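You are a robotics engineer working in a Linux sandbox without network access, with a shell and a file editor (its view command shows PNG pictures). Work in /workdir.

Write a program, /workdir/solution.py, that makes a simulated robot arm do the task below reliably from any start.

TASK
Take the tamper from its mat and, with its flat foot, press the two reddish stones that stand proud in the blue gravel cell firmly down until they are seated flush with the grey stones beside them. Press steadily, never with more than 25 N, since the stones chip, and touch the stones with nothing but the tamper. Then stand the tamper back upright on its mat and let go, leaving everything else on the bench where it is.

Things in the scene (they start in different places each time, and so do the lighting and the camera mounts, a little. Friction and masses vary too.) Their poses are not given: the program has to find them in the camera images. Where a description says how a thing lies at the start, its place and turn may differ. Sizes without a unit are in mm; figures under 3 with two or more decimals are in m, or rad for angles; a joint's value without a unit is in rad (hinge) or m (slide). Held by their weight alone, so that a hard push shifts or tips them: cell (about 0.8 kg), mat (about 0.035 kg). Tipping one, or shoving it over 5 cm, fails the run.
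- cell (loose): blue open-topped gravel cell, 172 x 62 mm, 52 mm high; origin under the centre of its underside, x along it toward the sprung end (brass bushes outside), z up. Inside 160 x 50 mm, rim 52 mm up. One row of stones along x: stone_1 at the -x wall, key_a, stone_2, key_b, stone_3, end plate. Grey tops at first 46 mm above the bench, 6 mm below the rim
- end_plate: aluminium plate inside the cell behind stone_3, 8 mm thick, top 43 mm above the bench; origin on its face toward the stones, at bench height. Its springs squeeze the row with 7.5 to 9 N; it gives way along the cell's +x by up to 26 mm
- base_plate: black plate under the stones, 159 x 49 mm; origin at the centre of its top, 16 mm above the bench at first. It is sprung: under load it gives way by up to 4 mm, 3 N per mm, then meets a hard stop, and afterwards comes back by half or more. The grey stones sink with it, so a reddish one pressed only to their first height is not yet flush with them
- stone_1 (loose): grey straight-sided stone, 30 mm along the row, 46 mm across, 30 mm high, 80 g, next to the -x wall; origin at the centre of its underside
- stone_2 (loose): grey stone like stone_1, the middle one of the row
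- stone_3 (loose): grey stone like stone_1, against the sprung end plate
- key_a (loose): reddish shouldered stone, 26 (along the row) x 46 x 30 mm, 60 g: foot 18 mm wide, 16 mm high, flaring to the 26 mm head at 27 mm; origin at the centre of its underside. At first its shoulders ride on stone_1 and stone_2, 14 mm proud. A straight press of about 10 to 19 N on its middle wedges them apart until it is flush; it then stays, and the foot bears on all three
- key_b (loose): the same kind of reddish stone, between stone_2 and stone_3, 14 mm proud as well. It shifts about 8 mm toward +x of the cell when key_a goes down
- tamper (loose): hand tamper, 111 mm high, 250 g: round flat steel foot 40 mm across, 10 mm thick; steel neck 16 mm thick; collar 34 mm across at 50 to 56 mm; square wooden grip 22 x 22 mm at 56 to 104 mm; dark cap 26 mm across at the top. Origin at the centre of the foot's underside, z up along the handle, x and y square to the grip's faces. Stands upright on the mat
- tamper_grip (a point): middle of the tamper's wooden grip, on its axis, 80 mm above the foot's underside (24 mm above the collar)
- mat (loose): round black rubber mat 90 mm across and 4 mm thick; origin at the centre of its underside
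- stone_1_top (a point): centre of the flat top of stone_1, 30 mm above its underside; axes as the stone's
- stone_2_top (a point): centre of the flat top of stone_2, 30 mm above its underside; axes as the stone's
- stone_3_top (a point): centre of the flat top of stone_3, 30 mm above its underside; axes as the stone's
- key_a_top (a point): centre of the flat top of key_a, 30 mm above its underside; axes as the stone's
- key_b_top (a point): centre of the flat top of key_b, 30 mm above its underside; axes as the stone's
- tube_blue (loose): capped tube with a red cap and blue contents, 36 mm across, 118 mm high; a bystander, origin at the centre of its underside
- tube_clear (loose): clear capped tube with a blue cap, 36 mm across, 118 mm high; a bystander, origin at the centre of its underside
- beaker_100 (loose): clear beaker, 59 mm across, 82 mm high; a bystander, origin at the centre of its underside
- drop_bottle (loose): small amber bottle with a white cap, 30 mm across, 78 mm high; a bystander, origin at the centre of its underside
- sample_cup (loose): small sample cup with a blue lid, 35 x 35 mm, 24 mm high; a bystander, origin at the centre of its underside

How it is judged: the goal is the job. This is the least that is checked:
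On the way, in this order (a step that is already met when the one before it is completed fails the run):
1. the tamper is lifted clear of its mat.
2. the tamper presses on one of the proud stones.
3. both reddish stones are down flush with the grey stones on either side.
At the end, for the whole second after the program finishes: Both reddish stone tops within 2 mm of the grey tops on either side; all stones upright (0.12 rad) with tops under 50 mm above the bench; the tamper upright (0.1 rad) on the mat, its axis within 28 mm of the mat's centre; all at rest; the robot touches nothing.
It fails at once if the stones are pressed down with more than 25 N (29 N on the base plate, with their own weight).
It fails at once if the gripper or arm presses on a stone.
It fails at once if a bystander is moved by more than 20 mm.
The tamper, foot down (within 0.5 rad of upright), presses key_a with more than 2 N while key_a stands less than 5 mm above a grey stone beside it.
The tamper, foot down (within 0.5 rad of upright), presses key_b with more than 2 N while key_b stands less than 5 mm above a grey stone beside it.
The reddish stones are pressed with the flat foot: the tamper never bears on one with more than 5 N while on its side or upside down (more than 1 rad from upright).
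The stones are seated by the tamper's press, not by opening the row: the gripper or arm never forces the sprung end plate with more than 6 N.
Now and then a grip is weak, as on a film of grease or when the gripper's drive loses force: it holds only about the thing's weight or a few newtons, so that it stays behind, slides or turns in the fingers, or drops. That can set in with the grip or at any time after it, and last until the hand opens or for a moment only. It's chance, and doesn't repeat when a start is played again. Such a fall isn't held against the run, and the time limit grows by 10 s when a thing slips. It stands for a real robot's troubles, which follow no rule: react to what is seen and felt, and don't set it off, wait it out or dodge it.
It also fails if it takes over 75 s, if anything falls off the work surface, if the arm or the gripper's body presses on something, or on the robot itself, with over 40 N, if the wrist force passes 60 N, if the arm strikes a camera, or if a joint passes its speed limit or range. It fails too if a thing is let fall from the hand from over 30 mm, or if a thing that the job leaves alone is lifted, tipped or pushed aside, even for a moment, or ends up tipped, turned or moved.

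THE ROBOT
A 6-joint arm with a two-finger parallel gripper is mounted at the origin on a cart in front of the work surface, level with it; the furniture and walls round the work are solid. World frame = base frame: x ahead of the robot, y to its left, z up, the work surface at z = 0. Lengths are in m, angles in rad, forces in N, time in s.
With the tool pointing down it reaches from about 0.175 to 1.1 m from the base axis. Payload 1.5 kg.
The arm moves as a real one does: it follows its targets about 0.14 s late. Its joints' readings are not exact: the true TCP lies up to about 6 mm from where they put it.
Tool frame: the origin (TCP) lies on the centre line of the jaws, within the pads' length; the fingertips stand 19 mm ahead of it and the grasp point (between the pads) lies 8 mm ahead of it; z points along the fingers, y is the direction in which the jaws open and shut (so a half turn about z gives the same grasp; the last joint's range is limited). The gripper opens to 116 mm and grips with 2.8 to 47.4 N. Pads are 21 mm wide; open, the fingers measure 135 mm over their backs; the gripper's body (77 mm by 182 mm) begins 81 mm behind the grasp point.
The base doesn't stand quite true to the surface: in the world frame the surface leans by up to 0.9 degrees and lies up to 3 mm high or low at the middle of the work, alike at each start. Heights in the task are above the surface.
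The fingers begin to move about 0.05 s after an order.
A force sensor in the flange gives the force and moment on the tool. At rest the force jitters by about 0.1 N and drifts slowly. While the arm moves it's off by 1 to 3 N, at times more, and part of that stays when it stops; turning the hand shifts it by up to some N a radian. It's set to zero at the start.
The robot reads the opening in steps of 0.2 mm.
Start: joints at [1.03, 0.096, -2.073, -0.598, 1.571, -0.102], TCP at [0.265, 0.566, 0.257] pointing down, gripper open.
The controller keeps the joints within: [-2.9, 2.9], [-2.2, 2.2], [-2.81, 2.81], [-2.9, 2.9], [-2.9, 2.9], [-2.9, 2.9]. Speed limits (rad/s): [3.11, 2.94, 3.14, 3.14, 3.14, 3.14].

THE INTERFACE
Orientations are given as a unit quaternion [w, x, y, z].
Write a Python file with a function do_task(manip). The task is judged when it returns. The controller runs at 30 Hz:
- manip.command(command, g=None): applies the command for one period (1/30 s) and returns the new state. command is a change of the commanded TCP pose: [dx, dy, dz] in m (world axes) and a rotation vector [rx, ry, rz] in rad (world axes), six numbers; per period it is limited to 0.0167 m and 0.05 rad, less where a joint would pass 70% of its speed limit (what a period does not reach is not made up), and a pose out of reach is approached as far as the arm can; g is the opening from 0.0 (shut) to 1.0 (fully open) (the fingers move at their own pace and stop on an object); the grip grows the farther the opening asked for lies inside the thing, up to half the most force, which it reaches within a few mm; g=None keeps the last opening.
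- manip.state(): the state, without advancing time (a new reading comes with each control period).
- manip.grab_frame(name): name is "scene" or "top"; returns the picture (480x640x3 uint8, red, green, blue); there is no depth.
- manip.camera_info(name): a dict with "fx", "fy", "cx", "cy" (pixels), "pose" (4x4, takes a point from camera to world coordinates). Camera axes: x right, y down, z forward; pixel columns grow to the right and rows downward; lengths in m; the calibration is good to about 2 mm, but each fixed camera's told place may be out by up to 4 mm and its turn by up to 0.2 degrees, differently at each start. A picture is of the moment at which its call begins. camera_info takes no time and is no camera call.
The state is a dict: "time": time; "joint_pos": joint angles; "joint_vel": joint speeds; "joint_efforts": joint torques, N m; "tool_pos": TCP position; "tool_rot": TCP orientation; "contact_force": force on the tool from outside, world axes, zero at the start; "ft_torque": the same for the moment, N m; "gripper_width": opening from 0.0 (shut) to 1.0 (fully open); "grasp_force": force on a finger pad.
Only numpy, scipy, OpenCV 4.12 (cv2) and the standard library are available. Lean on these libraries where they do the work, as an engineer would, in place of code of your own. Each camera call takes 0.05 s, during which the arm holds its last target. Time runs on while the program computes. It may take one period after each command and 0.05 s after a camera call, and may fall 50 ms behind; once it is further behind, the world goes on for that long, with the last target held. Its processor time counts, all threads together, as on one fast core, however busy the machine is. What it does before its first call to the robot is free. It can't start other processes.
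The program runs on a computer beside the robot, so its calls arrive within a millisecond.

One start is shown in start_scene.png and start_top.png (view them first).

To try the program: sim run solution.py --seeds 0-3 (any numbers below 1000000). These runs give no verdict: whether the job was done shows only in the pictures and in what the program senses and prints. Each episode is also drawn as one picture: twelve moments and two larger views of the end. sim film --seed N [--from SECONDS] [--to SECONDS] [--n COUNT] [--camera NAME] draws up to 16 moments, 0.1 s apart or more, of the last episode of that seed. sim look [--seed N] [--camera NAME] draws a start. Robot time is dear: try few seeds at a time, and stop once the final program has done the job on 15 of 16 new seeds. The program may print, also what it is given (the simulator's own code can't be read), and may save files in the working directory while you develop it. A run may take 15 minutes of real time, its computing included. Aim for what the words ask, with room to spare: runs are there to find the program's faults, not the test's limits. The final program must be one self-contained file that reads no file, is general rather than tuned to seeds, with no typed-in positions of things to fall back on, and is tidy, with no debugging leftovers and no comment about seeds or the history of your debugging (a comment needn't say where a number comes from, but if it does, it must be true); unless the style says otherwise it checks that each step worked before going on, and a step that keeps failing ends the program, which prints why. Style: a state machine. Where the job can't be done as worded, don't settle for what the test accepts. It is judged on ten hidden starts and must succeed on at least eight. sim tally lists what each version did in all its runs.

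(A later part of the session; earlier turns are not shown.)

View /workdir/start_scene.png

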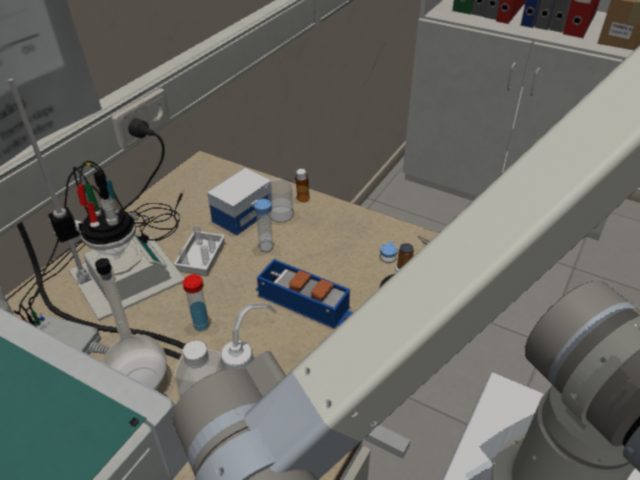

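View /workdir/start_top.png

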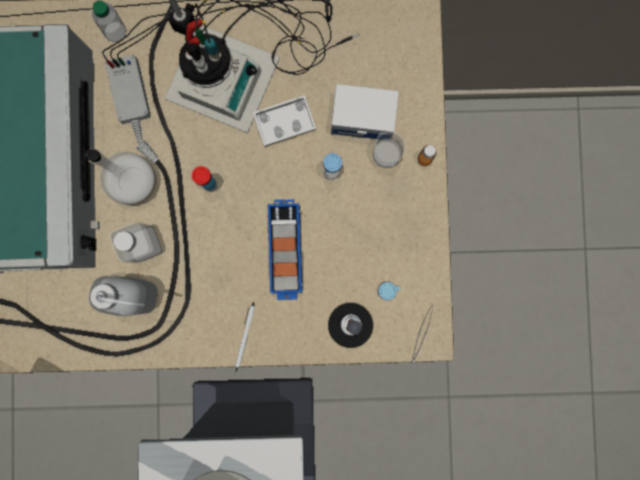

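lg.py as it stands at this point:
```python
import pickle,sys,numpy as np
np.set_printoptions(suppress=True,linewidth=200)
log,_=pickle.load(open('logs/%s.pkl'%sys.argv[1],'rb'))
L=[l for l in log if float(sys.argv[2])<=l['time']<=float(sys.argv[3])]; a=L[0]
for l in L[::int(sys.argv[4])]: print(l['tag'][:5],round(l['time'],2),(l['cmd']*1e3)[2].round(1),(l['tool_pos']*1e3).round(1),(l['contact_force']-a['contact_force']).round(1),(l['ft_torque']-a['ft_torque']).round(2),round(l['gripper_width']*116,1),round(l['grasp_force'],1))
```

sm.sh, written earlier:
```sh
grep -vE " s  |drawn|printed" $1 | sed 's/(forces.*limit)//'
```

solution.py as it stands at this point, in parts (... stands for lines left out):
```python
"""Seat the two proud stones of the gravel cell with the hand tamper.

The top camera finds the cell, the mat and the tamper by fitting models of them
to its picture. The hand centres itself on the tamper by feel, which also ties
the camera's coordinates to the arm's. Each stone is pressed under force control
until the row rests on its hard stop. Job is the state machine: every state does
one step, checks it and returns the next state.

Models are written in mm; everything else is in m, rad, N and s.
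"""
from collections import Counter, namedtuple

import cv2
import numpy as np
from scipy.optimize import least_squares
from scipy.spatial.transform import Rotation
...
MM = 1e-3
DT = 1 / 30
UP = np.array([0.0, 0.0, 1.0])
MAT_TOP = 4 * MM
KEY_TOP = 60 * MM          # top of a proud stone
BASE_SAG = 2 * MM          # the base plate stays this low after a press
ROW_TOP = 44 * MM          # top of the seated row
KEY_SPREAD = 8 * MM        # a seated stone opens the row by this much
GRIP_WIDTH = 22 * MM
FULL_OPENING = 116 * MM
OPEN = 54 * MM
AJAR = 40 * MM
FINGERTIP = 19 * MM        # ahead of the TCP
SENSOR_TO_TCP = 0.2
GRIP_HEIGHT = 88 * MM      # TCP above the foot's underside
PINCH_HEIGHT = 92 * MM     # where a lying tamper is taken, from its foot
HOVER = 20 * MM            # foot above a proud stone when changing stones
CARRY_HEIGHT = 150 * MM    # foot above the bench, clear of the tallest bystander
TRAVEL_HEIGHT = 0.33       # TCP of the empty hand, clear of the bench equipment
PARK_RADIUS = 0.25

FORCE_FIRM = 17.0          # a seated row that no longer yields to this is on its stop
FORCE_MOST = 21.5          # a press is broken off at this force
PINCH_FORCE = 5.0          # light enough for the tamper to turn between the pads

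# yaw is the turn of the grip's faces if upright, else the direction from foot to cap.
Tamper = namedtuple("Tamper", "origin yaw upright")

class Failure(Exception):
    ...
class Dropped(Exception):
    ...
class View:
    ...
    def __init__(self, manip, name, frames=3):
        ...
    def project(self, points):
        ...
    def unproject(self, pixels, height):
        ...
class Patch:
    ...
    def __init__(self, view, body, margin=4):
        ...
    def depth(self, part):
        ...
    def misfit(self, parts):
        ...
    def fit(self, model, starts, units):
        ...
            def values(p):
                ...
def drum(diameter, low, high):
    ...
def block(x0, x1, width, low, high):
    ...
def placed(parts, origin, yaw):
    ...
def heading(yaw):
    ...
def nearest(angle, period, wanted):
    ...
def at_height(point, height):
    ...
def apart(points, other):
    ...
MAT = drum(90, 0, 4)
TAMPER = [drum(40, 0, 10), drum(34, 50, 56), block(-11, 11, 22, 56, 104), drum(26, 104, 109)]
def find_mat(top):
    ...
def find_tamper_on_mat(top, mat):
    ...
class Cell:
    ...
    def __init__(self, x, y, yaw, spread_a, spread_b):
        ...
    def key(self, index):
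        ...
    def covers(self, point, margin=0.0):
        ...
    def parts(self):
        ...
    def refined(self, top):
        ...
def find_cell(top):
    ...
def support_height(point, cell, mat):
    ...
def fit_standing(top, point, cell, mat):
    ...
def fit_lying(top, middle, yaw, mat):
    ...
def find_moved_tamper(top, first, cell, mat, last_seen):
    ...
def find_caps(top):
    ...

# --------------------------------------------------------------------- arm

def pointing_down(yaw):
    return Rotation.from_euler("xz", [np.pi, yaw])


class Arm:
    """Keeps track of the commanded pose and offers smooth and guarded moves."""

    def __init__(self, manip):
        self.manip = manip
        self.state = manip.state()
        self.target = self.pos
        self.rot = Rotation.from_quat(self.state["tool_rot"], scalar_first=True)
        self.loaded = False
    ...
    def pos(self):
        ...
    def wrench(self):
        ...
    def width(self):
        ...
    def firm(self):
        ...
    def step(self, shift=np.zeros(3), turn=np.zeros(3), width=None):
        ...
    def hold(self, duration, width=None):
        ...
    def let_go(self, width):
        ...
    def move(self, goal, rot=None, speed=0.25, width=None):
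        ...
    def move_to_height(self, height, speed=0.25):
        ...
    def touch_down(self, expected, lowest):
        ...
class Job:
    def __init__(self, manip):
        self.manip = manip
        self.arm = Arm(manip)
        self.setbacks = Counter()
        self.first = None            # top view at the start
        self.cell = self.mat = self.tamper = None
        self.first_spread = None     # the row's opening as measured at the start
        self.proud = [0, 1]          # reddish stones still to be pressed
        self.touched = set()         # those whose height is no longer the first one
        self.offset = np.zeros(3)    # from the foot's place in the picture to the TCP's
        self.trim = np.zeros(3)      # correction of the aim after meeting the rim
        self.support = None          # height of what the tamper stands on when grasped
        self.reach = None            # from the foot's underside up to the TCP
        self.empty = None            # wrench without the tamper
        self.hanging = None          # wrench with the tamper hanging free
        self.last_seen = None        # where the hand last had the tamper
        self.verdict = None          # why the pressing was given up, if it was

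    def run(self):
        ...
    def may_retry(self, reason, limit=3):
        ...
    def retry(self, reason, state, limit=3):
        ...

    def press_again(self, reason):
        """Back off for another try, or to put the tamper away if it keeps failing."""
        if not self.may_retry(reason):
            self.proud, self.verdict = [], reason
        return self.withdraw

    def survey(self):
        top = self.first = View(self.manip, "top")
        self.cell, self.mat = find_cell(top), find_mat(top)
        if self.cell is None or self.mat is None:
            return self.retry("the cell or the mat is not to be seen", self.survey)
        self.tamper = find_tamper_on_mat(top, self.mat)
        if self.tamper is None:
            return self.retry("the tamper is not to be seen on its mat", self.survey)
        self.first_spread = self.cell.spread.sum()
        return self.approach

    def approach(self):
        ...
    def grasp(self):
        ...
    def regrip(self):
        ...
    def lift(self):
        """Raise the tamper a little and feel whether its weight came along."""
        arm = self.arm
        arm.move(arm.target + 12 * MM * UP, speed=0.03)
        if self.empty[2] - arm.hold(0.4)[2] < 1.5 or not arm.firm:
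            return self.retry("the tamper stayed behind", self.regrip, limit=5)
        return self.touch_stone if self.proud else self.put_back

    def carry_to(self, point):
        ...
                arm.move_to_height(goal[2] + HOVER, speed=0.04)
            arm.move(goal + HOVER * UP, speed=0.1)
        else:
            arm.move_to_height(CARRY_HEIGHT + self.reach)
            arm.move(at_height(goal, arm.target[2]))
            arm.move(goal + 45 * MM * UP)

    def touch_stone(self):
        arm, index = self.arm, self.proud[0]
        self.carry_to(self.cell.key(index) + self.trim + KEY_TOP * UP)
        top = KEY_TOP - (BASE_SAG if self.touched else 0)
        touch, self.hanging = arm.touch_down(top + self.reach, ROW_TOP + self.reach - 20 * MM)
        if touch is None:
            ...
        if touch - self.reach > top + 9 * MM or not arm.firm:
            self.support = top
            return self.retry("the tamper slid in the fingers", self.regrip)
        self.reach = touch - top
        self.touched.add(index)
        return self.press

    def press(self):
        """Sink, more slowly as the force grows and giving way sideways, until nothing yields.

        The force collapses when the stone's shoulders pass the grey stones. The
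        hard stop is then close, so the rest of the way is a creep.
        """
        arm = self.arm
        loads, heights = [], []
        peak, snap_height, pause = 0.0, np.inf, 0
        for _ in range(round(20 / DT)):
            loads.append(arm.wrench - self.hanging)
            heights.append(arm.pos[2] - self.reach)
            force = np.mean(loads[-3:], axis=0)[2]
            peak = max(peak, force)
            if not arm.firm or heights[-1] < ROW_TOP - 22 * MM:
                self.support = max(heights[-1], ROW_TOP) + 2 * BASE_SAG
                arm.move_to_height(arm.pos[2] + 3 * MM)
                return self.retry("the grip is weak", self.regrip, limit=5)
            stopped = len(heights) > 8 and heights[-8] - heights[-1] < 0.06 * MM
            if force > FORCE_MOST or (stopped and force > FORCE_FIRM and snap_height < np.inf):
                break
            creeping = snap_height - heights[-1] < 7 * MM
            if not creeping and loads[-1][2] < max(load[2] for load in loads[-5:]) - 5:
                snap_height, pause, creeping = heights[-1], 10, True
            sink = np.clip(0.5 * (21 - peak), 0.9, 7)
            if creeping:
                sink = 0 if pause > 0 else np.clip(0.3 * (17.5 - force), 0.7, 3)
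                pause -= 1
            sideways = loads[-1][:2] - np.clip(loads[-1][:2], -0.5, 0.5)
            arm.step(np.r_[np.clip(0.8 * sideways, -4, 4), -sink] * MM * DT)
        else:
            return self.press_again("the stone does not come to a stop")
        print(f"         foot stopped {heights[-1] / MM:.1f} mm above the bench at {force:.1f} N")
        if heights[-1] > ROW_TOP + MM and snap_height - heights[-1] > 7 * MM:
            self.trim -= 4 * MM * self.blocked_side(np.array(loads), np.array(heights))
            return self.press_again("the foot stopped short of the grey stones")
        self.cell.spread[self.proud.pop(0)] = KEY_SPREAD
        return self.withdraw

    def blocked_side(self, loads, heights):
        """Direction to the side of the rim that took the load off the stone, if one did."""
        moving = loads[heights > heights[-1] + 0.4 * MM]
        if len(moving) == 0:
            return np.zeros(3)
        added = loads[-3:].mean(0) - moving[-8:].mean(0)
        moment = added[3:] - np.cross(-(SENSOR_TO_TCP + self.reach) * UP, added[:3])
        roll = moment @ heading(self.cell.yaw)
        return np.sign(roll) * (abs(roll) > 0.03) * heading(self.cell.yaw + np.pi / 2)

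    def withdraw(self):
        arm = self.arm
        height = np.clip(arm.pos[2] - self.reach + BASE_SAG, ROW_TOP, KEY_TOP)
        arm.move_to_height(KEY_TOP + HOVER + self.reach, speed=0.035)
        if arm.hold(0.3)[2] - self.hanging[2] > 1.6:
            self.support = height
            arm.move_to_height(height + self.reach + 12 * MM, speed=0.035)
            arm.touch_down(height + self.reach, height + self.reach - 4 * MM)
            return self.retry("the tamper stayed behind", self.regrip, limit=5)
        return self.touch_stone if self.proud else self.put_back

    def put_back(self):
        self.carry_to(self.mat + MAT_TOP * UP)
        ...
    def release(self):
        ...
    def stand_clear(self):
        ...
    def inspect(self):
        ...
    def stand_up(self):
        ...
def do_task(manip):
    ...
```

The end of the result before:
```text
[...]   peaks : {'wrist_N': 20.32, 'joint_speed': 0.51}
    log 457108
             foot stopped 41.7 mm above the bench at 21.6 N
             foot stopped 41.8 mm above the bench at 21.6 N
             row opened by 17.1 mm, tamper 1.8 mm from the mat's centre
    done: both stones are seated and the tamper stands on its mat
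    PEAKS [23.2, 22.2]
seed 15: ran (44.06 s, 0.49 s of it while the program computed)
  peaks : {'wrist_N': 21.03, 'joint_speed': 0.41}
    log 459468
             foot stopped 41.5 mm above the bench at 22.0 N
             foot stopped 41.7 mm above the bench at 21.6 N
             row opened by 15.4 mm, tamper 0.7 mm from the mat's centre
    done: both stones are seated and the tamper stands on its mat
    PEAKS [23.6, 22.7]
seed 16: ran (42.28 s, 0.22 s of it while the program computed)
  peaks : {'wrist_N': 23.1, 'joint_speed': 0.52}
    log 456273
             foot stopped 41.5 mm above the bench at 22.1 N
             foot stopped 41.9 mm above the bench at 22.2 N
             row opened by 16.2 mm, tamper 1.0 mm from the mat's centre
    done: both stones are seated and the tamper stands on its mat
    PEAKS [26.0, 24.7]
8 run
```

```bash
cd /workdir; cat > t8.py <<'E'
import pickle,sys,numpy as np
np.set_printoptions(suppress=True,linewidth=200)
for n in sys.argv[1:]:
  log,_=pickle.load(open('logs/%s.pkl'%n,'rb')); F=np.array([l['contact_force'] for l in log])
  for t in sorted({l['tag'] for l in log if l['tag'][:5]=='press'}):
    i=[k for k,l in enumerate(log) if l['tag']==t]; z=np.median(F[i[0]-26:i[0]-8],0); print(n,t)
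    for k in range(i[-1]-30,i[-1]+12,2): l=log[k]; print(l['tag'][:3],round(l['time'],2),(l['cmd']*1e3).round(2),(l['tool_pos']*1e3).round(2),(F[k]-z).round(1))
E
python3 t8.py 456273 459079
```

```text
456273 press@14.1
pre 20.27 [486.35 -36.65 127.63] [489.31 -36.13 132.26] [2.  0.4 3.6]
pre 20.33 [486.46 -36.65 127.63] [488.47 -35.97 131.21] [ 2.9 -0.4  7. ]
pre 20.4 [486.6  -36.65 127.63] [488.42 -35.96 130.8 ] [ 3.3 -0.6 12.8]
pre 20.47 [486.77 -36.65 127.63] [488.44 -35.96 130.66] [ 4.2 -0.4 15.8]
pre 20.53 [486.97 -36.66 127.63] [488.44 -35.96 130.63] [ 4.7 -0.9 16.2]
pre 20.6 [487.2  -36.68 127.58] [488.43 -35.96 130.57] [ 5.  -0.8 16.7]
pre 20.67 [487.43 -36.69 127.54] [488.46 -35.96 130.48] [ 4.1 -0.8 17. ]
pre 20.73 [487.63 -36.71 127.49] [488.48 -35.97 130.33] [ 4.2 -0.8 17.7]
pre 20.8 [487.83 -36.72 127.44] [488.48 -35.97 130.16] [ 4.4 -0.8 18.5]
pre 20.87 [488.03 -36.73 127.4 ] [488.48 -35.97 129.99] [ 4.3 -0.8 18.5]
pre 20.93 [488.23 -36.75 127.35] [488.49 -35.97 129.83] [ 4.3 -0.7 19.1]
pre 21.0 [488.44 -36.77 127.3 ] [488.5  -35.99 129.67] [ 4.3 -1.1 20.1]
pre 21.07 [488.64 -36.79 127.26] [488.52 -35.99 129.52] [ 3.9 -1.  20.4]
pre 21.13 [488.83 -36.82 127.21] [488.52 -35.98 129.36] [ 4.4 -0.9 20.9]
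pre 21.2 [489.03 -36.83 127.16] [488.6  -36.   129.24] [ 2.9 -0.6 20.6]
pre 21.27 [489.12 -36.84 127.12] [488.73 -36.04 129.15] [ 0.9 -0.6 23.8]
wit 21.33 [489.12 -36.84 127.5 ] [488.81 -36.06 129.1 ] [-1.2 -0.3 26. ]
wit 21.4 [489.12 -36.84 128.58] [488.82 -36.06 129.1 ] [-1.3 -0.2 25.5]
wit 21.47 [489.12 -36.84 130.28] [488.81 -36.06 129.1 ] [-1.1 -0.4 25.7]
wit 21.53 [489.12 -36.84 132.51] [488.8  -36.06 129.1 ] [-1.1 -0.2 23.7]
wit 21.6 [489.12 -36.84 135.16] [488.19 -35.92 129.23] [ 4.4 -0.6 10.1]
456273 press@25.2
pre 30.7 [539.76 -43.44 125.43] [544.21 -43.49 132.21] [ 4.3 -0.8  9.2]
pre 30.77 [539.85 -43.45 125.43] [543.28 -43.34 131.07] [ 4.3 -1.  10.9]
pre 30.83 [540.05 -43.48 125.43] [543.15 -43.31 130.66] [ 3.5 -1.  12.5]
pre 30.9 [540.21 -43.51 125.43] [543.18 -43.32 130.6 ] [ 3.5 -0.9 13.3]
pre 30.97 [540.36 -43.54 125.43] [543.17 -43.31 130.53] [ 3.7 -1.3 14. ]
pre 31.03 [540.54 -43.58 125.39] [543.16 -43.31 130.43] [ 4.3 -1.1 13.8]
pre 31.1 [540.75 -43.61 125.32] [543.15 -43.31 130.34] [ 4.5 -1.2 14. ]
pre 31.17 [540.93 -43.65 125.25] [543.18 -43.32 130.21] [ 3.8 -1.1 14.4]
pre 31.23 [541.11 -43.68 125.18] [543.2  -43.32 130.05] [ 3.8 -1.1 15.1]
pre 31.3 [541.29 -43.72 125.13] [543.2  -43.32 129.85] [ 3.9 -1.1 15.4]
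pre 31.37 [541.47 -43.75 125.09] [543.21 -43.33 129.69] [ 3.8 -1.2 16. ]
pre 31.43 [541.64 -43.78 125.04] [543.22 -43.33 129.54] [ 3.6 -1.1 16.3]
pre 31.5 [541.82 -43.82 124.99] [543.22 -43.33 129.4 ] [ 4.1 -1.2 16.6]
pre 31.57 [542.01 -43.85 124.95] [543.24 -43.33 129.27] [ 4.2 -1.1 17.8]
pre 31.63 [542.18 -43.88 124.9 ] [543.31 -43.35 129.22] [ 2.5 -1.  21.3]
pre 31.7 [542.27 -43.9  124.85] [543.36 -43.37 129.19] [ 2.  -1.1 23.1]
wit 31.77 [542.27 -43.9  125.23] [543.41 -43.37 129.18] [ 1.5 -0.7 24.3]
wit 31.83 [542.27 -43.9  126.31] [543.4  -43.38 129.18] [ 1.4 -0.6 24.5]
wit 31.9 [542.27 -43.9  127.99] [543.4  -43.38 129.18] [ 1.3 -1.  24.1]
wit 31.97 [542.27 -43.9  130.21] [543.46 -43.38 129.2 ] [ 0.  -0.6 21.3]
wit 32.03 [542.27 -43.9  132.85] [543.15 -43.31 129.35] [ 6.7 -1.3 13.2]
459079 press@14.5
pre 19.35 [ 568.4  -154.95  128.37] [ 568.9  -154.74  130.95] [ 3.4 -1.1 14.7]
pre 19.42 [ 568.56 -154.98  128.31] [ 568.9  -154.75  130.71] [ 3.6 -1.  15.7]
pre 19.48 [ 568.72 -155.01  128.26] [ 568.91 -154.75  130.52] [ 3.4 -1.2 16.2]
pre 19.55 [ 568.88 -155.04  128.22] [ 568.92 -154.75  130.38] [ 3.4 -1.3 16.8]
pre 19.62 [ 569.04 -155.08  128.17] [ 568.91 -154.75  130.22] [ 3.5 -1.2 17.3]
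pre 19.68 [ 569.21 -155.12  128.12] [ 568.93 -154.75  130.1 ] [ 3.9 -1.4 17.1]
pre 19.75 [ 569.39 -155.17  128.08] [ 568.94 -154.76  129.96] [ 3.8 -1.5 17.8]
pre 19.82 [ 569.56 -155.22  128.03] [ 568.95 -154.77  129.82] [ 3.3 -1.4 18. ]
pre 19.88 [ 569.7  -155.27  127.98] [ 569.06 -154.83  129.73] [ 1.8 -1.1 17.4]
pre 19.95 [ 569.77 -155.3   127.94] [ 569.08 -154.84  129.54] [ 1.8 -1.2 18.2]
pre 20.02 [ 569.84 -155.34  127.89] [ 569.14 -154.86  129.44] [ 1.4 -1.  18.5]
pre 20.08 [ 569.88 -155.37  127.84] [ 569.16 -154.89  129.34] [ 0.7 -1.1 18.3]
pre 20.15 [ 569.91 -155.41  127.8 ] [ 569.19 -154.9   129.28] [ 0.6 -1.2 19.3]
pre 20.22 [ 569.91 -155.43  127.75] [ 569.24 -154.92  129.27] [ 0.  -0.6 20.1]
pre 20.28 [ 569.91 -155.44  127.7 ] [ 569.26 -154.93  129.26] [-0.6 -0.9 21.2]
pre 20.35 [ 569.9  -155.46  127.66] [ 569.27 -154.93  129.24] [-1.  -0.7 21.7]
wit 20.42 [ 569.9  -155.46  128.06] [ 569.28 -154.95  129.25] [-1.1 -0.7 21.5]
wit 20.48 [ 569.9  -155.46  129.19] [ 569.27 -154.93  129.24] [-1.2 -0.6 21.5]
wit 20.55 [ 569.9  -155.46  130.97] [ 569.28 -154.95  129.24] [-1.  -0.9 20.6]
wit 20.62 [ 569.9  -155.46  133.28] [ 569.3  -154.95  129.25] [-1.4 -0.6 19.6]
wit 20.68 [ 569.9  -155.46  136.03] [ 569.07 -154.83  129.36] [ 3.9 -1.7 11.1]
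459079 press@24.2
pre 28.68 [ 622.99 -152.66  126.8 ] [ 625.31 -153.01  130.91] [ 3.9 -1.1 11.9]
pre 28.75 [ 623.18 -152.69  126.8 ] [ 625.3  -153.01  130.8 ] [ 4.1 -1.3 11.9]
pre 28.82 [ 623.37 -152.72  126.8 ] [ 625.29 -153.    130.76] [ 4.3 -1.  12.4]
pre 28.88 [ 623.57 -152.76  126.8 ] [ 625.28 -152.99  130.67] [ 4.6 -1.2 12.6]
pre 28.95 [ 623.8  -152.79  126.7 ] [ 625.26 -152.99  130.54] [ 4.7 -1.1 12.7]
pre 29.02 [ 624.02 -152.82  126.61] [ 625.31 -153.02  130.42] [ 3.7 -1.2 13.4]
pre 29.08 [ 624.19 -152.86  126.52] [ 625.3  -153.01  130.18] [ 3.9 -1.  14.1]
pre 29.15 [ 624.38 -152.89  126.45] [ 625.3  -153.02  129.97] [ 3.9 -1.1 14.5]
pre 29.22 [ 624.56 -152.92  126.38] [ 625.31 -153.    129.78] [ 4.1 -1.2 14.9]
pre 29.28 [ 624.76 -152.95  126.33] [ 625.32 -153.03  129.62] [ 4.  -1.1 15.8]
pre 29.35 [ 624.94 -152.99  126.28] [ 625.32 -153.03  129.44] [ 4.  -1.4 15.8]
pre 29.42 [ 625.13 -153.03  126.23] [ 625.33 -153.02  129.28] [ 4.2 -1.4 16.4]
pre 29.48 [ 625.32 -153.07  126.19] [ 625.39 -153.06  129.22] [ 3.1 -1.  19.8]
pre 29.55 [ 625.46 -153.1   126.14] [ 625.47 -153.08  129.21] [ 2.2 -1.  20.2]
pre 29.62 [ 625.53 -153.12  126.09] [ 625.59 -153.14  129.19] [ 1.2 -0.9 20.9]
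pre 29.68 [ 625.54 -153.14  126.05] [ 625.68 -153.19  129.16] [-0.4 -0.5 22.2]
wit 29.75 [ 625.54 -153.14  126.42] [ 625.72 -153.2   129.14] [-0.6 -0.5 22.6]
wit 29.82 [ 625.54 -153.14  127.48] [ 625.74 -153.21  129.15] [-0.8 -0.5 22.7]
wit 29.88 [ 625.54 -153.14  129.14] [ 625.74 -153.21  129.14] [-0.8 -0.3 22. ]
wit 29.95 [ 625.54 -153.14  131.31] [ 625.77 -153.22  129.17] [-1.3 -0.3 21.4]
wit 30.02 [ 625.54 -153.14  133.92] [ 625.65 -153.18  129.19] [ 0.8 -0.5 18.2]
```

```bash
cd /workdir; python3 - <<'E'
s=open('solution.py').read()
a=s.index('    def press(self):'); b=s.index('    def blocked_side')
s=s[:a]+'''    def press(self):
        """Wedge the stone in, more slowly as the force grows and giving way sideways."""
        arm = self.arm
        loads, heights, peak = [], [], 0.0
        for _ in range(round(20 / DT)):
            loads.append(arm.wrench - self.hanging)
            heights.append(self.foot_height())
            if not arm.firm or heights[-1] < ROW_TOP - 22 * MM:
                return self.retry("the grip is weak", self.unload, limit=5)
            # The force collapses as the stone's shoulders pass the grey stones.
            if loads[-1][2] < max(load[2] for load in loads[-5:]) - 5:
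                self.wedge_force = peak
                return self.seat
            peak = max(peak, np.mean(loads[-3:], axis=0)[2])
            if peak > FORCE_MOST or (peak > FORCE_FIRM and stopped(heights)):
                break
            sink = np.clip(0.5 * (20.5 - peak), 0.9, 7)
            sideways = loads[-1][:2] - np.clip(loads[-1][:2], -0.5, 0.5)
            arm.step(np.r_[np.clip(0.8 * sideways, -sink, sink), -sink] * MM * DT)
        else:
            return self.press_again("the stone does not come to a stop")
        if heights[-1] < ROW_TOP + MM:
            return self.note_seated(peak)
        self.trim -= 4 * MM * self.blocked_side(np.array(loads), np.array(heights))
        return self.press_again("the foot stopped short of the grey stones")

    def seat(self):
        """Creep on until the foot bears on all three stones, harder than the wedging took."""
        arm = self.arm
        enough = np.clip(self.wedge_force + 1.5, FORCE_FIRM, FORCE_MOST - 2)
        start, forces, heights = self.foot_height(), [], []
        arm.hold(0.3)
        for _ in range(round(10 / DT)):
            forces.append(arm.wrench[2] - self.hanging[2])
            heights.append(self.foot_height())
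            force = np.mean(forces[-3:])
            if not arm.firm or start - heights[-1] > 6.5 * MM:
                break
            if force > enough or (force > FORCE_FIRM and stopped(heights)):
                if heights[-1] < ROW_TOP + MM:
                    return self.note_seated(force)
                break
            arm.step(-np.clip(0.3 * (17 - force), 0.7, 3) * MM * DT * UP)
        return self.retry("the grip gave way rather than the stone", self.press, limit=8)

    def note_seated(self, force):
        print(f"         seated: foot {self.foot_height() / MM:.1f} mm up, {force:.1f} N")
        self.cell.spread[self.proud.pop(0)] = KEY_SPREAD
        return self.withdraw

    def unload(self):
        """Take the load off the stone, which rises a little, before gripping anew."""
        self.support = max(self.foot_height(), ROW_TOP) + 2 * BASE_SAG
        self.arm.move_to_height(self.arm.pos[2] + 3 * MM)
        return self.regrip

'''+s[b:]
s=s.replace('''    def survey(self):''','''    def foot_height(self):
        return self.arm.pos[2] - self.reach

    def survey(self):''')
s=s.replace("np.clip(arm.pos[2] - self.reach + BASE_SAG","np.clip(self.foot_height() + BASE_SAG")
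s=s.replace('''

class Arm:''','''

def stopped(heights):
    """Whether a descent, logged once a period, has come to a halt."""
    return len(heights) > 8 and heights[-8] - heights[-1] < 0.05 * MM


class Arm:''')
s=s.replace("        self.last_seen = None ","        self.wedge_force = None      # what it took to wedge the present stone in\n        self.last_seen = None ")
s=s.replace("FORCE_FIRM = 17.0          # a seated row that no longer yields to this is on its stop","FORCE_FIRM = 17.0          # least force with which a stone is seated")
s=s.replace("until the row rests on its hard stop. Job is the state machine: every state does\none step,","until the foot bears on the grey stones too. Job is the state machine: every\nstate does one step,")
open('solution.py','w').write(s)
E
cat > inj.txt <<'E'

# mode: (state, nth visit, delay, kind)
MODES={'453642':('touch_stone',1,1.5,'drop'),'469831':('touch_stone',1,1.0,'drop'),'459079':('put_back',1,1.4,'drop'),
 '463010':('rim',7),'480929':('rim',-7),'457108':('withdraw',1,0.0,'grease'),'459468':('touch_stone',1,2.8,'grease'),'456273':('touch_stone',1,1.2,'drop')}
_cmd=_Log.command; _surv=Job.survey
def _mode(): return MODES['%d'%(abs(_L.m.camera_info('top')['pose'][0,3])*1e6)]
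def survey(self):
    r=_surv(self); m=_mode(); builtins.print('INJECT',m)
    if m[0]=='rim': self.trim=m[1]*MM*heading(self.cell.yaw+np.pi/2)
    return r
Job.survey=survey
_S=dict(tags=[],on=None,done=False)
def command(s,c,g=None):
    m=_S.setdefault('m',_mode()); t=s.m.state()['time']
    if s.tag.startswith(m[0]) and s.tag not in _S['tags']: _S['tags'].append(s.tag)
    if m[0]!='rim' and not _S['done']:
        if _S['on'] is None and len(_S['tags'])==m[1] and t>=float(_S['tags'][-1].split('@')[1])+m[2]: _S['on']=t
        if _S['on'] is not None:
            if g is not None and g>.25: _S['done']=True
            elif m[3]=='drop' and t>_S['on']+.3: _S['done']=True; g=0
            else:
                return dict(_cmd(s,c,23/116),grasp_force=23.)
    return _cmd(s,c,g)
_Log.command=command
E
cat solution.py wrap.txt inj.txt > inj.py; sim run inj.py --seeds 9-16 > r.txt; sh sm.sh r.txt; grep drawn r.txt
```

```text
seed 9: ran (15.82 s, 0.33 s of it while the program computed)
  peaks : {'wrist_N': 3.47, 'joint_speed': 0.49}
    log 453642
    INJECT ('touch_stone', 1, 1.5, 'drop')
             the tamper slipped out of the hand
             the tamper lies on its side
    stopped: the tamper lies where the hand has no room
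    WEAK 11.6 12.0 13
    PEAKS []
seed 10: ran (54.37 s, 2.02 s of it while the program computed)
  peaks : {'wrist_N': 51.33, 'joint_speed': 0.47}
    log 469831
    INJECT ('touch_stone', 1, 1.0, 'drop')
             the tamper slipped out of the hand
             the tamper lies on its side
             the tamper lies on its side
             the tamper lies on its side
             the tamper lies on its side
    stopped: the tamper lies on its side
    WEAK 11.0 11.4 13
    PEAKS []
seed 11: ran (41.12 s, 0.82 s of it while the program computed)
  peaks : {'wrist_N': 14.91, 'joint_speed': 0.5}
    log 459079
    INJECT ('put_back', 1, 1.4, 'drop')
             seated: foot 41.8 mm up, 17.0 N
             seated: foot 41.5 mm up, 17.1 N
             the tamper slipped out of the hand
             the tamper lies on its side
    stopped: the tamper lies where the hand has no room
    WEAK 36.5 36.8 12
    PEAKS [15.4, 15.4]
seed 12: ran (50.0 s, 0.4 s of it while the program computed)
  peaks : {'wrist_N': 17.6, 'joint_speed': 0.41}
    log 463010
    INJECT ('rim', 7)
             seated: foot 41.8 mm up, 19.6 N
             seated: foot 41.6 mm up, 18.1 N
             row opened by 16.1 mm, tamper 1.8 mm from the mat's centre
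    done: both stones are seated and the tamper stands on its mat
    PEAKS [18.6, 17.0]
seed 13: ran (49.05 s, 0.48 s of it while the program computed)
  peaks : {'wrist_N': 21.0, 'joint_speed': 0.47}
    log 480929
    INJECT ('rim', -7)
             the foot stopped short of the grey stones
             seated: foot 41.8 mm up, 17.2 N
             seated: foot 41.5 mm up, 17.2 N
             row opened by 15.8 mm, tamper 0.5 mm from the mat's centre
    done: both stones are seated and the tamper stands on its mat
    WEAK 9.3 9.3 1
    PEAKS [22.8, 14.8, 14.8]
seed 14: ran (60.48 s, 1.31 s of it while the program computed)
  peaks : {'wrist_N': 17.09, 'joint_speed': 0.51}
    log 457108
    INJECT ('withdraw', 1, 0.0, 'grease')
             seated: foot 41.7 mm up, 19.4 N
             the tamper stayed behind
             the grip is weak
             the grip is weak
             seated: foot 42.0 mm up, 18.4 N
             row opened by 17.0 mm, tamper 1.9 mm from the mat's centre
    done: both stones are seated and the tamper stands on its mat
    WEAK 25.6 29.2 110
    PEAKS [18.2, 17.2]
seed 15: ran (51.16 s, 0.72 s of it while the program computed)
  peaks : {'wrist_N': 18.31, 'joint_speed': 0.41}
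    log 459468
    INJECT ('touch_stone', 1, 2.8, 'grease')
             the tamper slid in the fingers
             the grip gave way rather than the stone
             the foot stopped short of the grey stones
             the foot stopped short of the grey stones
             the foot stopped short of the grey stones
             the foot stopped short of the grey stones
    stopped: the foot stopped short of the grey stones
    WEAK 12.4 12.6 9
    PEAKS [15.1, 3.5, 18.0, 18.7, 19.1]
seed 16: ran (58.68 s, 1.67 s of it while the program computed)
  peaks : {'wrist_N': 16.17, 'joint_speed': 0.52}
    log 456273
    INJECT ('touch_stone', 1, 1.2, 'drop')
             the tamper slipped out of the hand
             the tamper has to be fetched again
             seated: foot 41.7 mm up, 18.8 N
             seated: foot 41.7 mm up, 18.1 N
             row opened by 15.9 mm, tamper 2.8 mm from the mat's centre
    done: both stones are seated and the tamper stands on its mat
    WEAK 10.7 11.1 13
    PEAKS [17.5, 16.8]
8 run
seed 9 drawn, picture: /workdir/pics/film_56_9.png
seed 10 drawn, picture: /workdir/pics/film_56_10.png
seed 11 drawn, picture: /workdir/pics/film_56_11.png
seed 12 drawn, picture: /workdir/pics/film_56_12.png
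seed 13 drawn, picture: /workdir/pics/film_56_13.png
seed 14 drawn, picture: /workdir/pics/film_56_14.png
seed 15 drawn, picture: /workdir/pics/film_56_15.png
seed 16 drawn, picture: /workdir/pics/film_56_16.png
```

```bash
cd /workdir; sed -i 's/F\[i\[0\]-8:i\[-1\]+15\]/F[i[0]-8:next((k for k in range(i[-1],len(F)) if _L.log[k]["tag"][:4] not in ("pres","seat")),len(F))+15]/' wrap.txt
grep -A42 "^seed 10: " r.txt; grep -A34 "^seed 15: " r.txt; python3 lg.py 469831 18.5 26 4
cat > t9.py <<'E'
import pickle,sys,cv2,numpy as np
r=[]
for n in sys.argv[1:]:
    log,pics=pickle.load(open('logs/%s.pkl'%n,'rb'))
    r+=[cv2.resize(p[2][110:380,190:470],None,fx=1.6,fy=1.6,interpolation=cv2.INTER_CUBIC) for p in pics if p[0][:4]=='insp']
r+=[r[0]*0]*(-len(r)%4)
cv2.imwrite('m.png',np.vstack([np.hstack(r[i:i+4]) for i in range(0,len(r),4)])[...,::-1])
E
python3 t9.py 469831 453642 459079 459468 456273
```

View /workdir/m.png

View /workdir/pics/film_56_15.png

```text
seed 10: ran (54.37 s, 2.02 s of it while the program computed)
  peaks (forces smoothed over 0.04 s; joint_speed as a share of its limit): {'wrist_N': 51.33, 'joint_speed': 0.47}
  printed:
    log 469831
      0.0 s  survey [264.8 565.7 256.7] w 115.9 gf 0.0
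    INJECT ('touch_stone', 1, 1.0, 'drop')
      0.0 s  approach [264.8 565.7 256.7] w 115.9 gf 0.0
      6.3 s  grasp [ 556.4 -247.    99.7] w 54.0 gf 0.0
      9.1 s  lift [ 556.4 -245.7   92.1] w 21.9 gf 23.6
      9.9 s  touch_stone [ 557.3 -245.9  105.2] w 21.9 gf 23.6
             the tamper slipped out of the hand
     11.4 s  stand_clear [ 563.1 -103.2  241.2] w 16.8 gf 0.0
     13.5 s  inspect [248.4 -40.5 333.6] w 54.0 gf 0.0
             the tamper lies on its side
     13.5 s  stand_up [246.9 -41.  330.9] w 54.0 gf 0.0
     24.5 s  release [ 549.  -152.7  103.3] w 23.1 gf 0.0
     25.4 s  stand_clear [ 549.7 -153.   147.6] w 54.0 gf 0.0
     27.7 s  inspect [243.  -66.2 334.2] w 54.0 gf 0.0
             the tamper lies on its side
     27.7 s  stand_up [241.1 -66.9 330.6] w 54.0 gf 0.0
     37.1 s  release [ 547.5 -153.7  103.1] w 22.7 gf 0.0
     37.9 s  stand_clear [ 548.1 -154.   147.5] w 54.0 gf 0.0
     40.2 s  inspect [242.3 -68.3 334.1] w 54.0 gf 0.0
             the tamper lies on its side
     40.2 s  stand_up [241.1 -67.6 331.3] w 54.0 gf 0.0
     49.1 s  release [ 546.9 -151.9  103.1] w 22.2 gf 0.0
     49.9 s  stand_clear [ 547.6 -152.2  147.4] w 54.0 gf 0.0
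     52.2 s  inspect [242.5 -67.6 334.1] w 54.0 gf 0.0
             the tamper lies on its side
    stopped: the tamper lies on its side
    WEAK 11.0 11.4 13
    PEAKS []
seed 11: ran (41.12 s, 0.82 s of it while the program computed)
  peaks (forces smoothed over 0.04 s; joint_speed as a share of its limit): {'wrist_N': 14.91, 'joint_speed': 0.5}
  printed:
    log 459079
      0.0 s  survey [264.7 565.7 256.7] w 115.9 gf 0.0
    INJECT ('put_back', 1, 1.4, 'drop')
      0.0 s  approach [264.8 565.7 256.7] w 115.9 gf 0.0
      6.0 s  grasp [ 435.3 -278.    99.7] w 54.0 gf 0.0
      8.7 s  lift [ 442.  -275.8   92.8] w 21.9 gf 23.6
      9.5 s  touch_stone [ 441.9 -275.7  104.6] w 21.9 gf 23.6
     14.2 s  press [ 568.1 -154.9  147.5] w 21.9 gf 23.6
seed 15: ran (51.16 s, 0.72 s of it while the program computed)
  peaks (forces smoothed over 0.04 s; joint_speed as a share of its limit): {'wrist_N': 18.31, 'joint_speed': 0.41}
  printed:
    log 459468
      0.0 s  survey [264.8 565.7 256.7] w 115.9 gf 0.0
    INJECT ('touch_stone', 1, 2.8, 'grease')
      0.0 s  approach [264.8 565.7 256.7] w 115.9 gf 0.0
      6.0 s  grasp [ 515.8 -241.5   99.7] w 54.0 gf 0.0
      8.7 s  lift [ 520.7 -244.5   92.8] w 22.1 gf 23.5
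      9.5 s  touch_stone [ 520.4 -243.6  104.1] w 22.1 gf 23.5
             the tamper slid in the fingers
     12.6 s  regrip [582.4 -30.5 181. ] w 23.1 gf 0.0
     13.7 s  grasp [581.7 -30.4 152.1] w 40.0 gf 0.0
     15.4 s  lift [582.3 -30.  149. ] w 22.2 gf 23.3
     16.2 s  touch_stone [581.2 -29.8 159.7] w 22.2 gf 23.3
     18.3 s  press [582.9 -30.5 151.5] w 21.9 gf 23.7
     21.7 s  seat [583.2 -30.8 144. ] w 21.9 gf 23.7
             the grip gave way rather than the stone
     23.2 s  press [581.6 -30.4 140.6] w 21.9 gf 23.7
             the foot stopped short of the grey stones
     24.1 s  withdraw [581.8 -30.4 139.8] w 21.9 gf 23.7
     25.5 s  touch_stone [578.6 -28.6 172. ] w 21.9 gf 23.7
     28.2 s  press [584.1 -26.5 141.8] w 21.9 gf 23.7
             the foot stopped short of the grey stones
     30.2 s  withdraw [583.8 -25.7 140. ] w 21.9 gf 23.7
     31.6 s  touch_stone [579.2 -24.4 172.1] w 21.9 gf 23.7
     34.4 s  press [585.6 -22.9 141.6] w 21.9 gf 23.7
             the foot stopped short of the grey stones
     36.5 s  withdraw [585.3 -21.9 140.1] w 21.9 gf 23.7
     37.8 s  touch_stone [580.4 -21.  172.1] w 21.9 gf 23.7
     40.0 s  press [587. -19. 149.] w 21.9 gf 23.8
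             the foot stopped short of the grey stones
     40.8 s  withdraw [586.9 -19.  148.9] w 21.9 gf 23.8
     41.8 s  put_back [584.1 -18.6 172. ] w 21.9 gf 23.7
     45.9 s  release [ 516.9 -240.3  103.3] w 21.9 gf 23.9
stand 18.51 47.0 [ 445.6 -112.3   54.8] [0. 0. 0.] [0. 0. 0.] 46.0 0.0
stand 18.64 42.3 [ 444.7 -111.8   49.1] [-0.5 -0.  -0.7] [-0. -0.  0.] 46.0 0.0
stand 18.77 37.7 [ 443.8 -111.4   43.2] [-0.4  0.3 -0.5] [-0.    0.01 -0.  ] 46.0 0.0
stand 18.91 33.7 [ 443.1 -111.2   38.1] [-0.4  0.5  0. ] [-0.    0.   -0.01] 46.0 0.0
stand 19.04 31.0 [ 442.5 -111.    33.9] [-0.3  0.4 -0.3] [0.01 0.02 0.  ] 46.0 0.0
stand 19.18 29.3 [ 442.1 -110.8   31.1] [-0.6  0.1 -0.2] [-0.   -0.   -0.01] 46.0 0.0
stand 19.31 27.7 [ 441.9 -110.8   29.3] [-0.2  0.1 -0. ] [-0.02  0.01 -0.03] 46.0 0.0
stand 19.44 26.1 [ 441.7 -110.7   27.6] [-0.1  0.4  0.1] [-0.    0.01  0.  ] 46.0 0.0
stand 19.57 24.5 [ 442.2 -110.9   26.2] [-0.   0.1  0. ] [-0.01 -0.    0.  ] 46.0 0.0
stand 19.71 22.9 [ 443.4 -111.4   25.1] [-0.3  0.6 -0. ] [-0.01 -0.01 -0.  ] 46.0 0.0
stand 19.84 21.3 [ 443.7 -111.5   23.6] [-0.3  0.4  0.3] [ 0.01  0.01 -0.01] 46.0 0.0
stand 19.98 19.7 [ 443.7 -111.5   22. ] [-0.7 -0.1  0.2] [-0.   -0.   -0.01] 46.0 0.0
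stand 20.11 21.6 [ 443.9 -111.6   21.4] [-20.7  11.3  34.7] [ 1.48  4.88 -0.66] 46.0 17.4
stand 20.24 21.6 [ 443.9 -111.6   21.4] [-20.6  11.   34.7] [ 1.46  4.86 -0.66] 46.0 17.2
stand 20.38 26.8 [ 444.3 -111.7   21.8] [ 2.  -0.8  0.1] [-0.07 -0.18 -0.01] 46.0 0.0
stand 20.51 27.3 [ 444.3 -111.7   25.1] [ 0.2  0.2 -0.2] [ 0.01  0.01 -0.01] 46.0 0.0
stand 20.64 23.6 [ 445.3 -112.1   27.7] [-0.6  0.4 -0.9] [0.02 0.03 0.  ] 46.0 0.0
stand 20.77 23.6 [ 444.6 -111.9   26.4] [-0.2  0.1 -0.7] [ 0.01 -0.    0.  ] 39.8 0.0
stand 20.91 23.6 [ 444.4 -111.8   25.4] [-0.8 -0.3  0. ] [-0.09  0.11 -0.01] 29.1 0.3
stand 21.04 23.6 [ 444.4 -111.8   25. ] [-0.6 -0.6  0.1] [-0.1   0.14 -0.01] 26.7 0.3
stand 21.18 23.6 [ 444.3 -111.8   24.8] [-0.8 -0.3  0.2] [-0.1   0.14 -0.01] 25.1 0.3
stand 21.31 23.6 [ 444.3 -111.8   24.7] [-0.8 -1.1 -0.1] [-0.24  0.17 -0.06] 23.8 6.3
stand 21.44 23.6 [ 444.4 -111.8   24.7] [-0.7  0.1  0. ] [-0.05  0.14 -0.01] 23.8 4.8
stand 21.57 23.6 [ 444.4 -111.8   24.7] [-0.6 -0.6  0. ] [-0.12  0.08 -0.03] 23.9 2.2
stand 21.71 23.6 [ 444.4 -111.8   24.7] [-0.7 -1.   0. ] [-0.23  0.13 -0.05] 23.4 9.2
stand 21.84 23.6 [ 444.4 -111.8   24.7] [-0.3 -0.4 -0. ] [-0.1   0.03 -0.01] 23.9 1.6
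stand 21.98 23.6 [ 444.4 -111.8   24.7] [-0.7 -1.1  0.1] [-0.26  0.12 -0.07] 23.4 8.7
stand 22.11 23.6 [ 444.4 -111.8   24.7] [-0.4 -0.3  0.2] [-0.06  0.01  0.  ] 23.9 2.4
stand 22.24 23.6 [ 444.4 -111.8   24.7] [-0.4 -1.  -0.2] [-0.21  0.06 -0.05] 23.6 5.4
stand 22.38 24.8 [ 444.4 -111.8   24.7] [-0.9 -1.1  0. ] [-0.23  0.12 -0.06] 23.4 10.6
stand 22.51 29.6 [ 444.4 -111.8   24.9] [-0.7 -0.5 -1.3] [-0.1   0.13 -0.05] 23.4 10.4
stand 22.64 37.5 [ 444.1 -111.7   28.4] [-0.1 -0.7 -1.8] [-0.11  0.08 -0.04] 23.3 3.9
stand 22.77 47.6 [ 445.  -112.    36.9] [ 0.3  0.5 -1.3] [ 0.02 -0.03 -0.01] 23.1 0.3
stand 22.91 59.1 [ 446.  -112.4   46.4] [-0.6  0.5 -0.8] [ 0.01  0.03 -0.02] 23.1 0.0
stand 23.04 70.9 [ 452.2 -114.9   58.3] [-0.3  0.3  0. ] [ 0.01 -0.    0.01] 23.1 0.0
stand 23.18 81.8 [ 460.1 -118.1   70. ] [-0.4  0.2 -0.4] [-0.    0.   -0.02] 23.1 0.0
stand 23.31 91.1 [ 470.  -122.2   80.9] [-0.  -0.2  0.3] [ 0.02 -0.02 -0.01] 23.1 0.0
stand 23.44 98.0 [ 482.4 -127.2   90.4] [-0.9  0.8 -0.1] [ 0.01 -0.    0.01] 23.1 0.0
stand 23.57 102.4 [ 497.4 -133.3   99.6] [0.2 0.4 0.6] [-0.   -0.01 -0.02] 23.1 0.0
stand 23.71 104.5 [ 511.7 -139.1  105.9] [-0.3  1.1  0.1] [-0.   -0.01 -0.01] 23.1 0.0
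stand 23.84 104.7 [ 523.3 -143.9  106.4] [-0.5  0.4 -0.7] [-0.   -0.02 -0.01] 23.1 0.0
stand 23.98 104.0 [ 533.5 -147.3  105.5] [-0.3  0.7 -0.6] [-0.02 -0.01 -0.02] 23.1 0.0
stand 24.11 103.0 [ 541.7 -150.   104.6] [ 0.2  0.5 -0.3] [-0.   -0.02 -0.01] 23.1 0.0
stand 24.24 102.6 [ 546.9 -151.9  103.7] [-0.4  0.2 -0.4] [-0.   -0.02 -0.02] 23.1 0.0
stand 24.38 102.6 [ 548.9 -152.7  103.3] [-0.2  0.1 -0.1] [ 0.   -0.01 -0.01] 23.1 0.0
stand 24.51 102.6 [ 549.  -152.7  103.3] [-0.6  0.6 -0.2] [-0.   -0.02 -0.  ] 23.1 0.0
relea 24.64 102.6 [ 549.  -152.7  103.3] [-0.2  0.5 -0.1] [-0.01 -0.   -0.02] 26.0 0.0
relea 24.77 102.6 [ 549.  -152.7  103.3] [-0.3  0.7 -0.2] [ 0.   -0.01 -0.01] 41.5 0.0
relea 24.91 103.3 [ 549.  -152.7  103.3] [-0.3  0.5  0.1] [-0. -0.  0.] 53.0 0.0
relea 25.04 115.4 [ 548.5 -152.5  103.1] [-0.3 -0.1 -0.4] [ 0.01 -0.01 -0.  ] 53.9 0.0
relea 25.18 135.3 [ 547.4 -152.1  112.3] [-0.9  0.3 -1.7] [ 0.02 -0.02  0.  ] 54.0 0.0
relea 25.31 152.6 [ 548.8 -152.6  133.3] [-0.2  0.2 -0.9] [ 0.02 -0.01 -0.02] 54.0 0.0
stand 25.44 158.4 [ 549.9 -153.1  151.4] [ 0.1 -0.1  0.3] [ 0.01 -0.01 -0.01] 54.0 0.0
stand 25.57 175.6 [ 549.3 -152.8  159.8] [ 0.2  0.  -1.2] [ 0.01 -0.01 -0.01] 54.0 0.0
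stand 25.71 208.6 [ 547.3 -152.   174.2] [-1.8 -0.3 -1.2] [ 0.   -0.02 -0.01] 54.0 0.0
stand 25.84 249.0 [ 547.7 -152.2  205.7] [ 0.9  1.3 -0.4] [-0.   -0.03 -0.01] 54.0 0.0
stand 25.98 288.3 [ 548.7 -152.6  246.2] [ 0.1 -0.2 -0.9] [-0.   -0.01 -0.  ] 54.0 0.0
```

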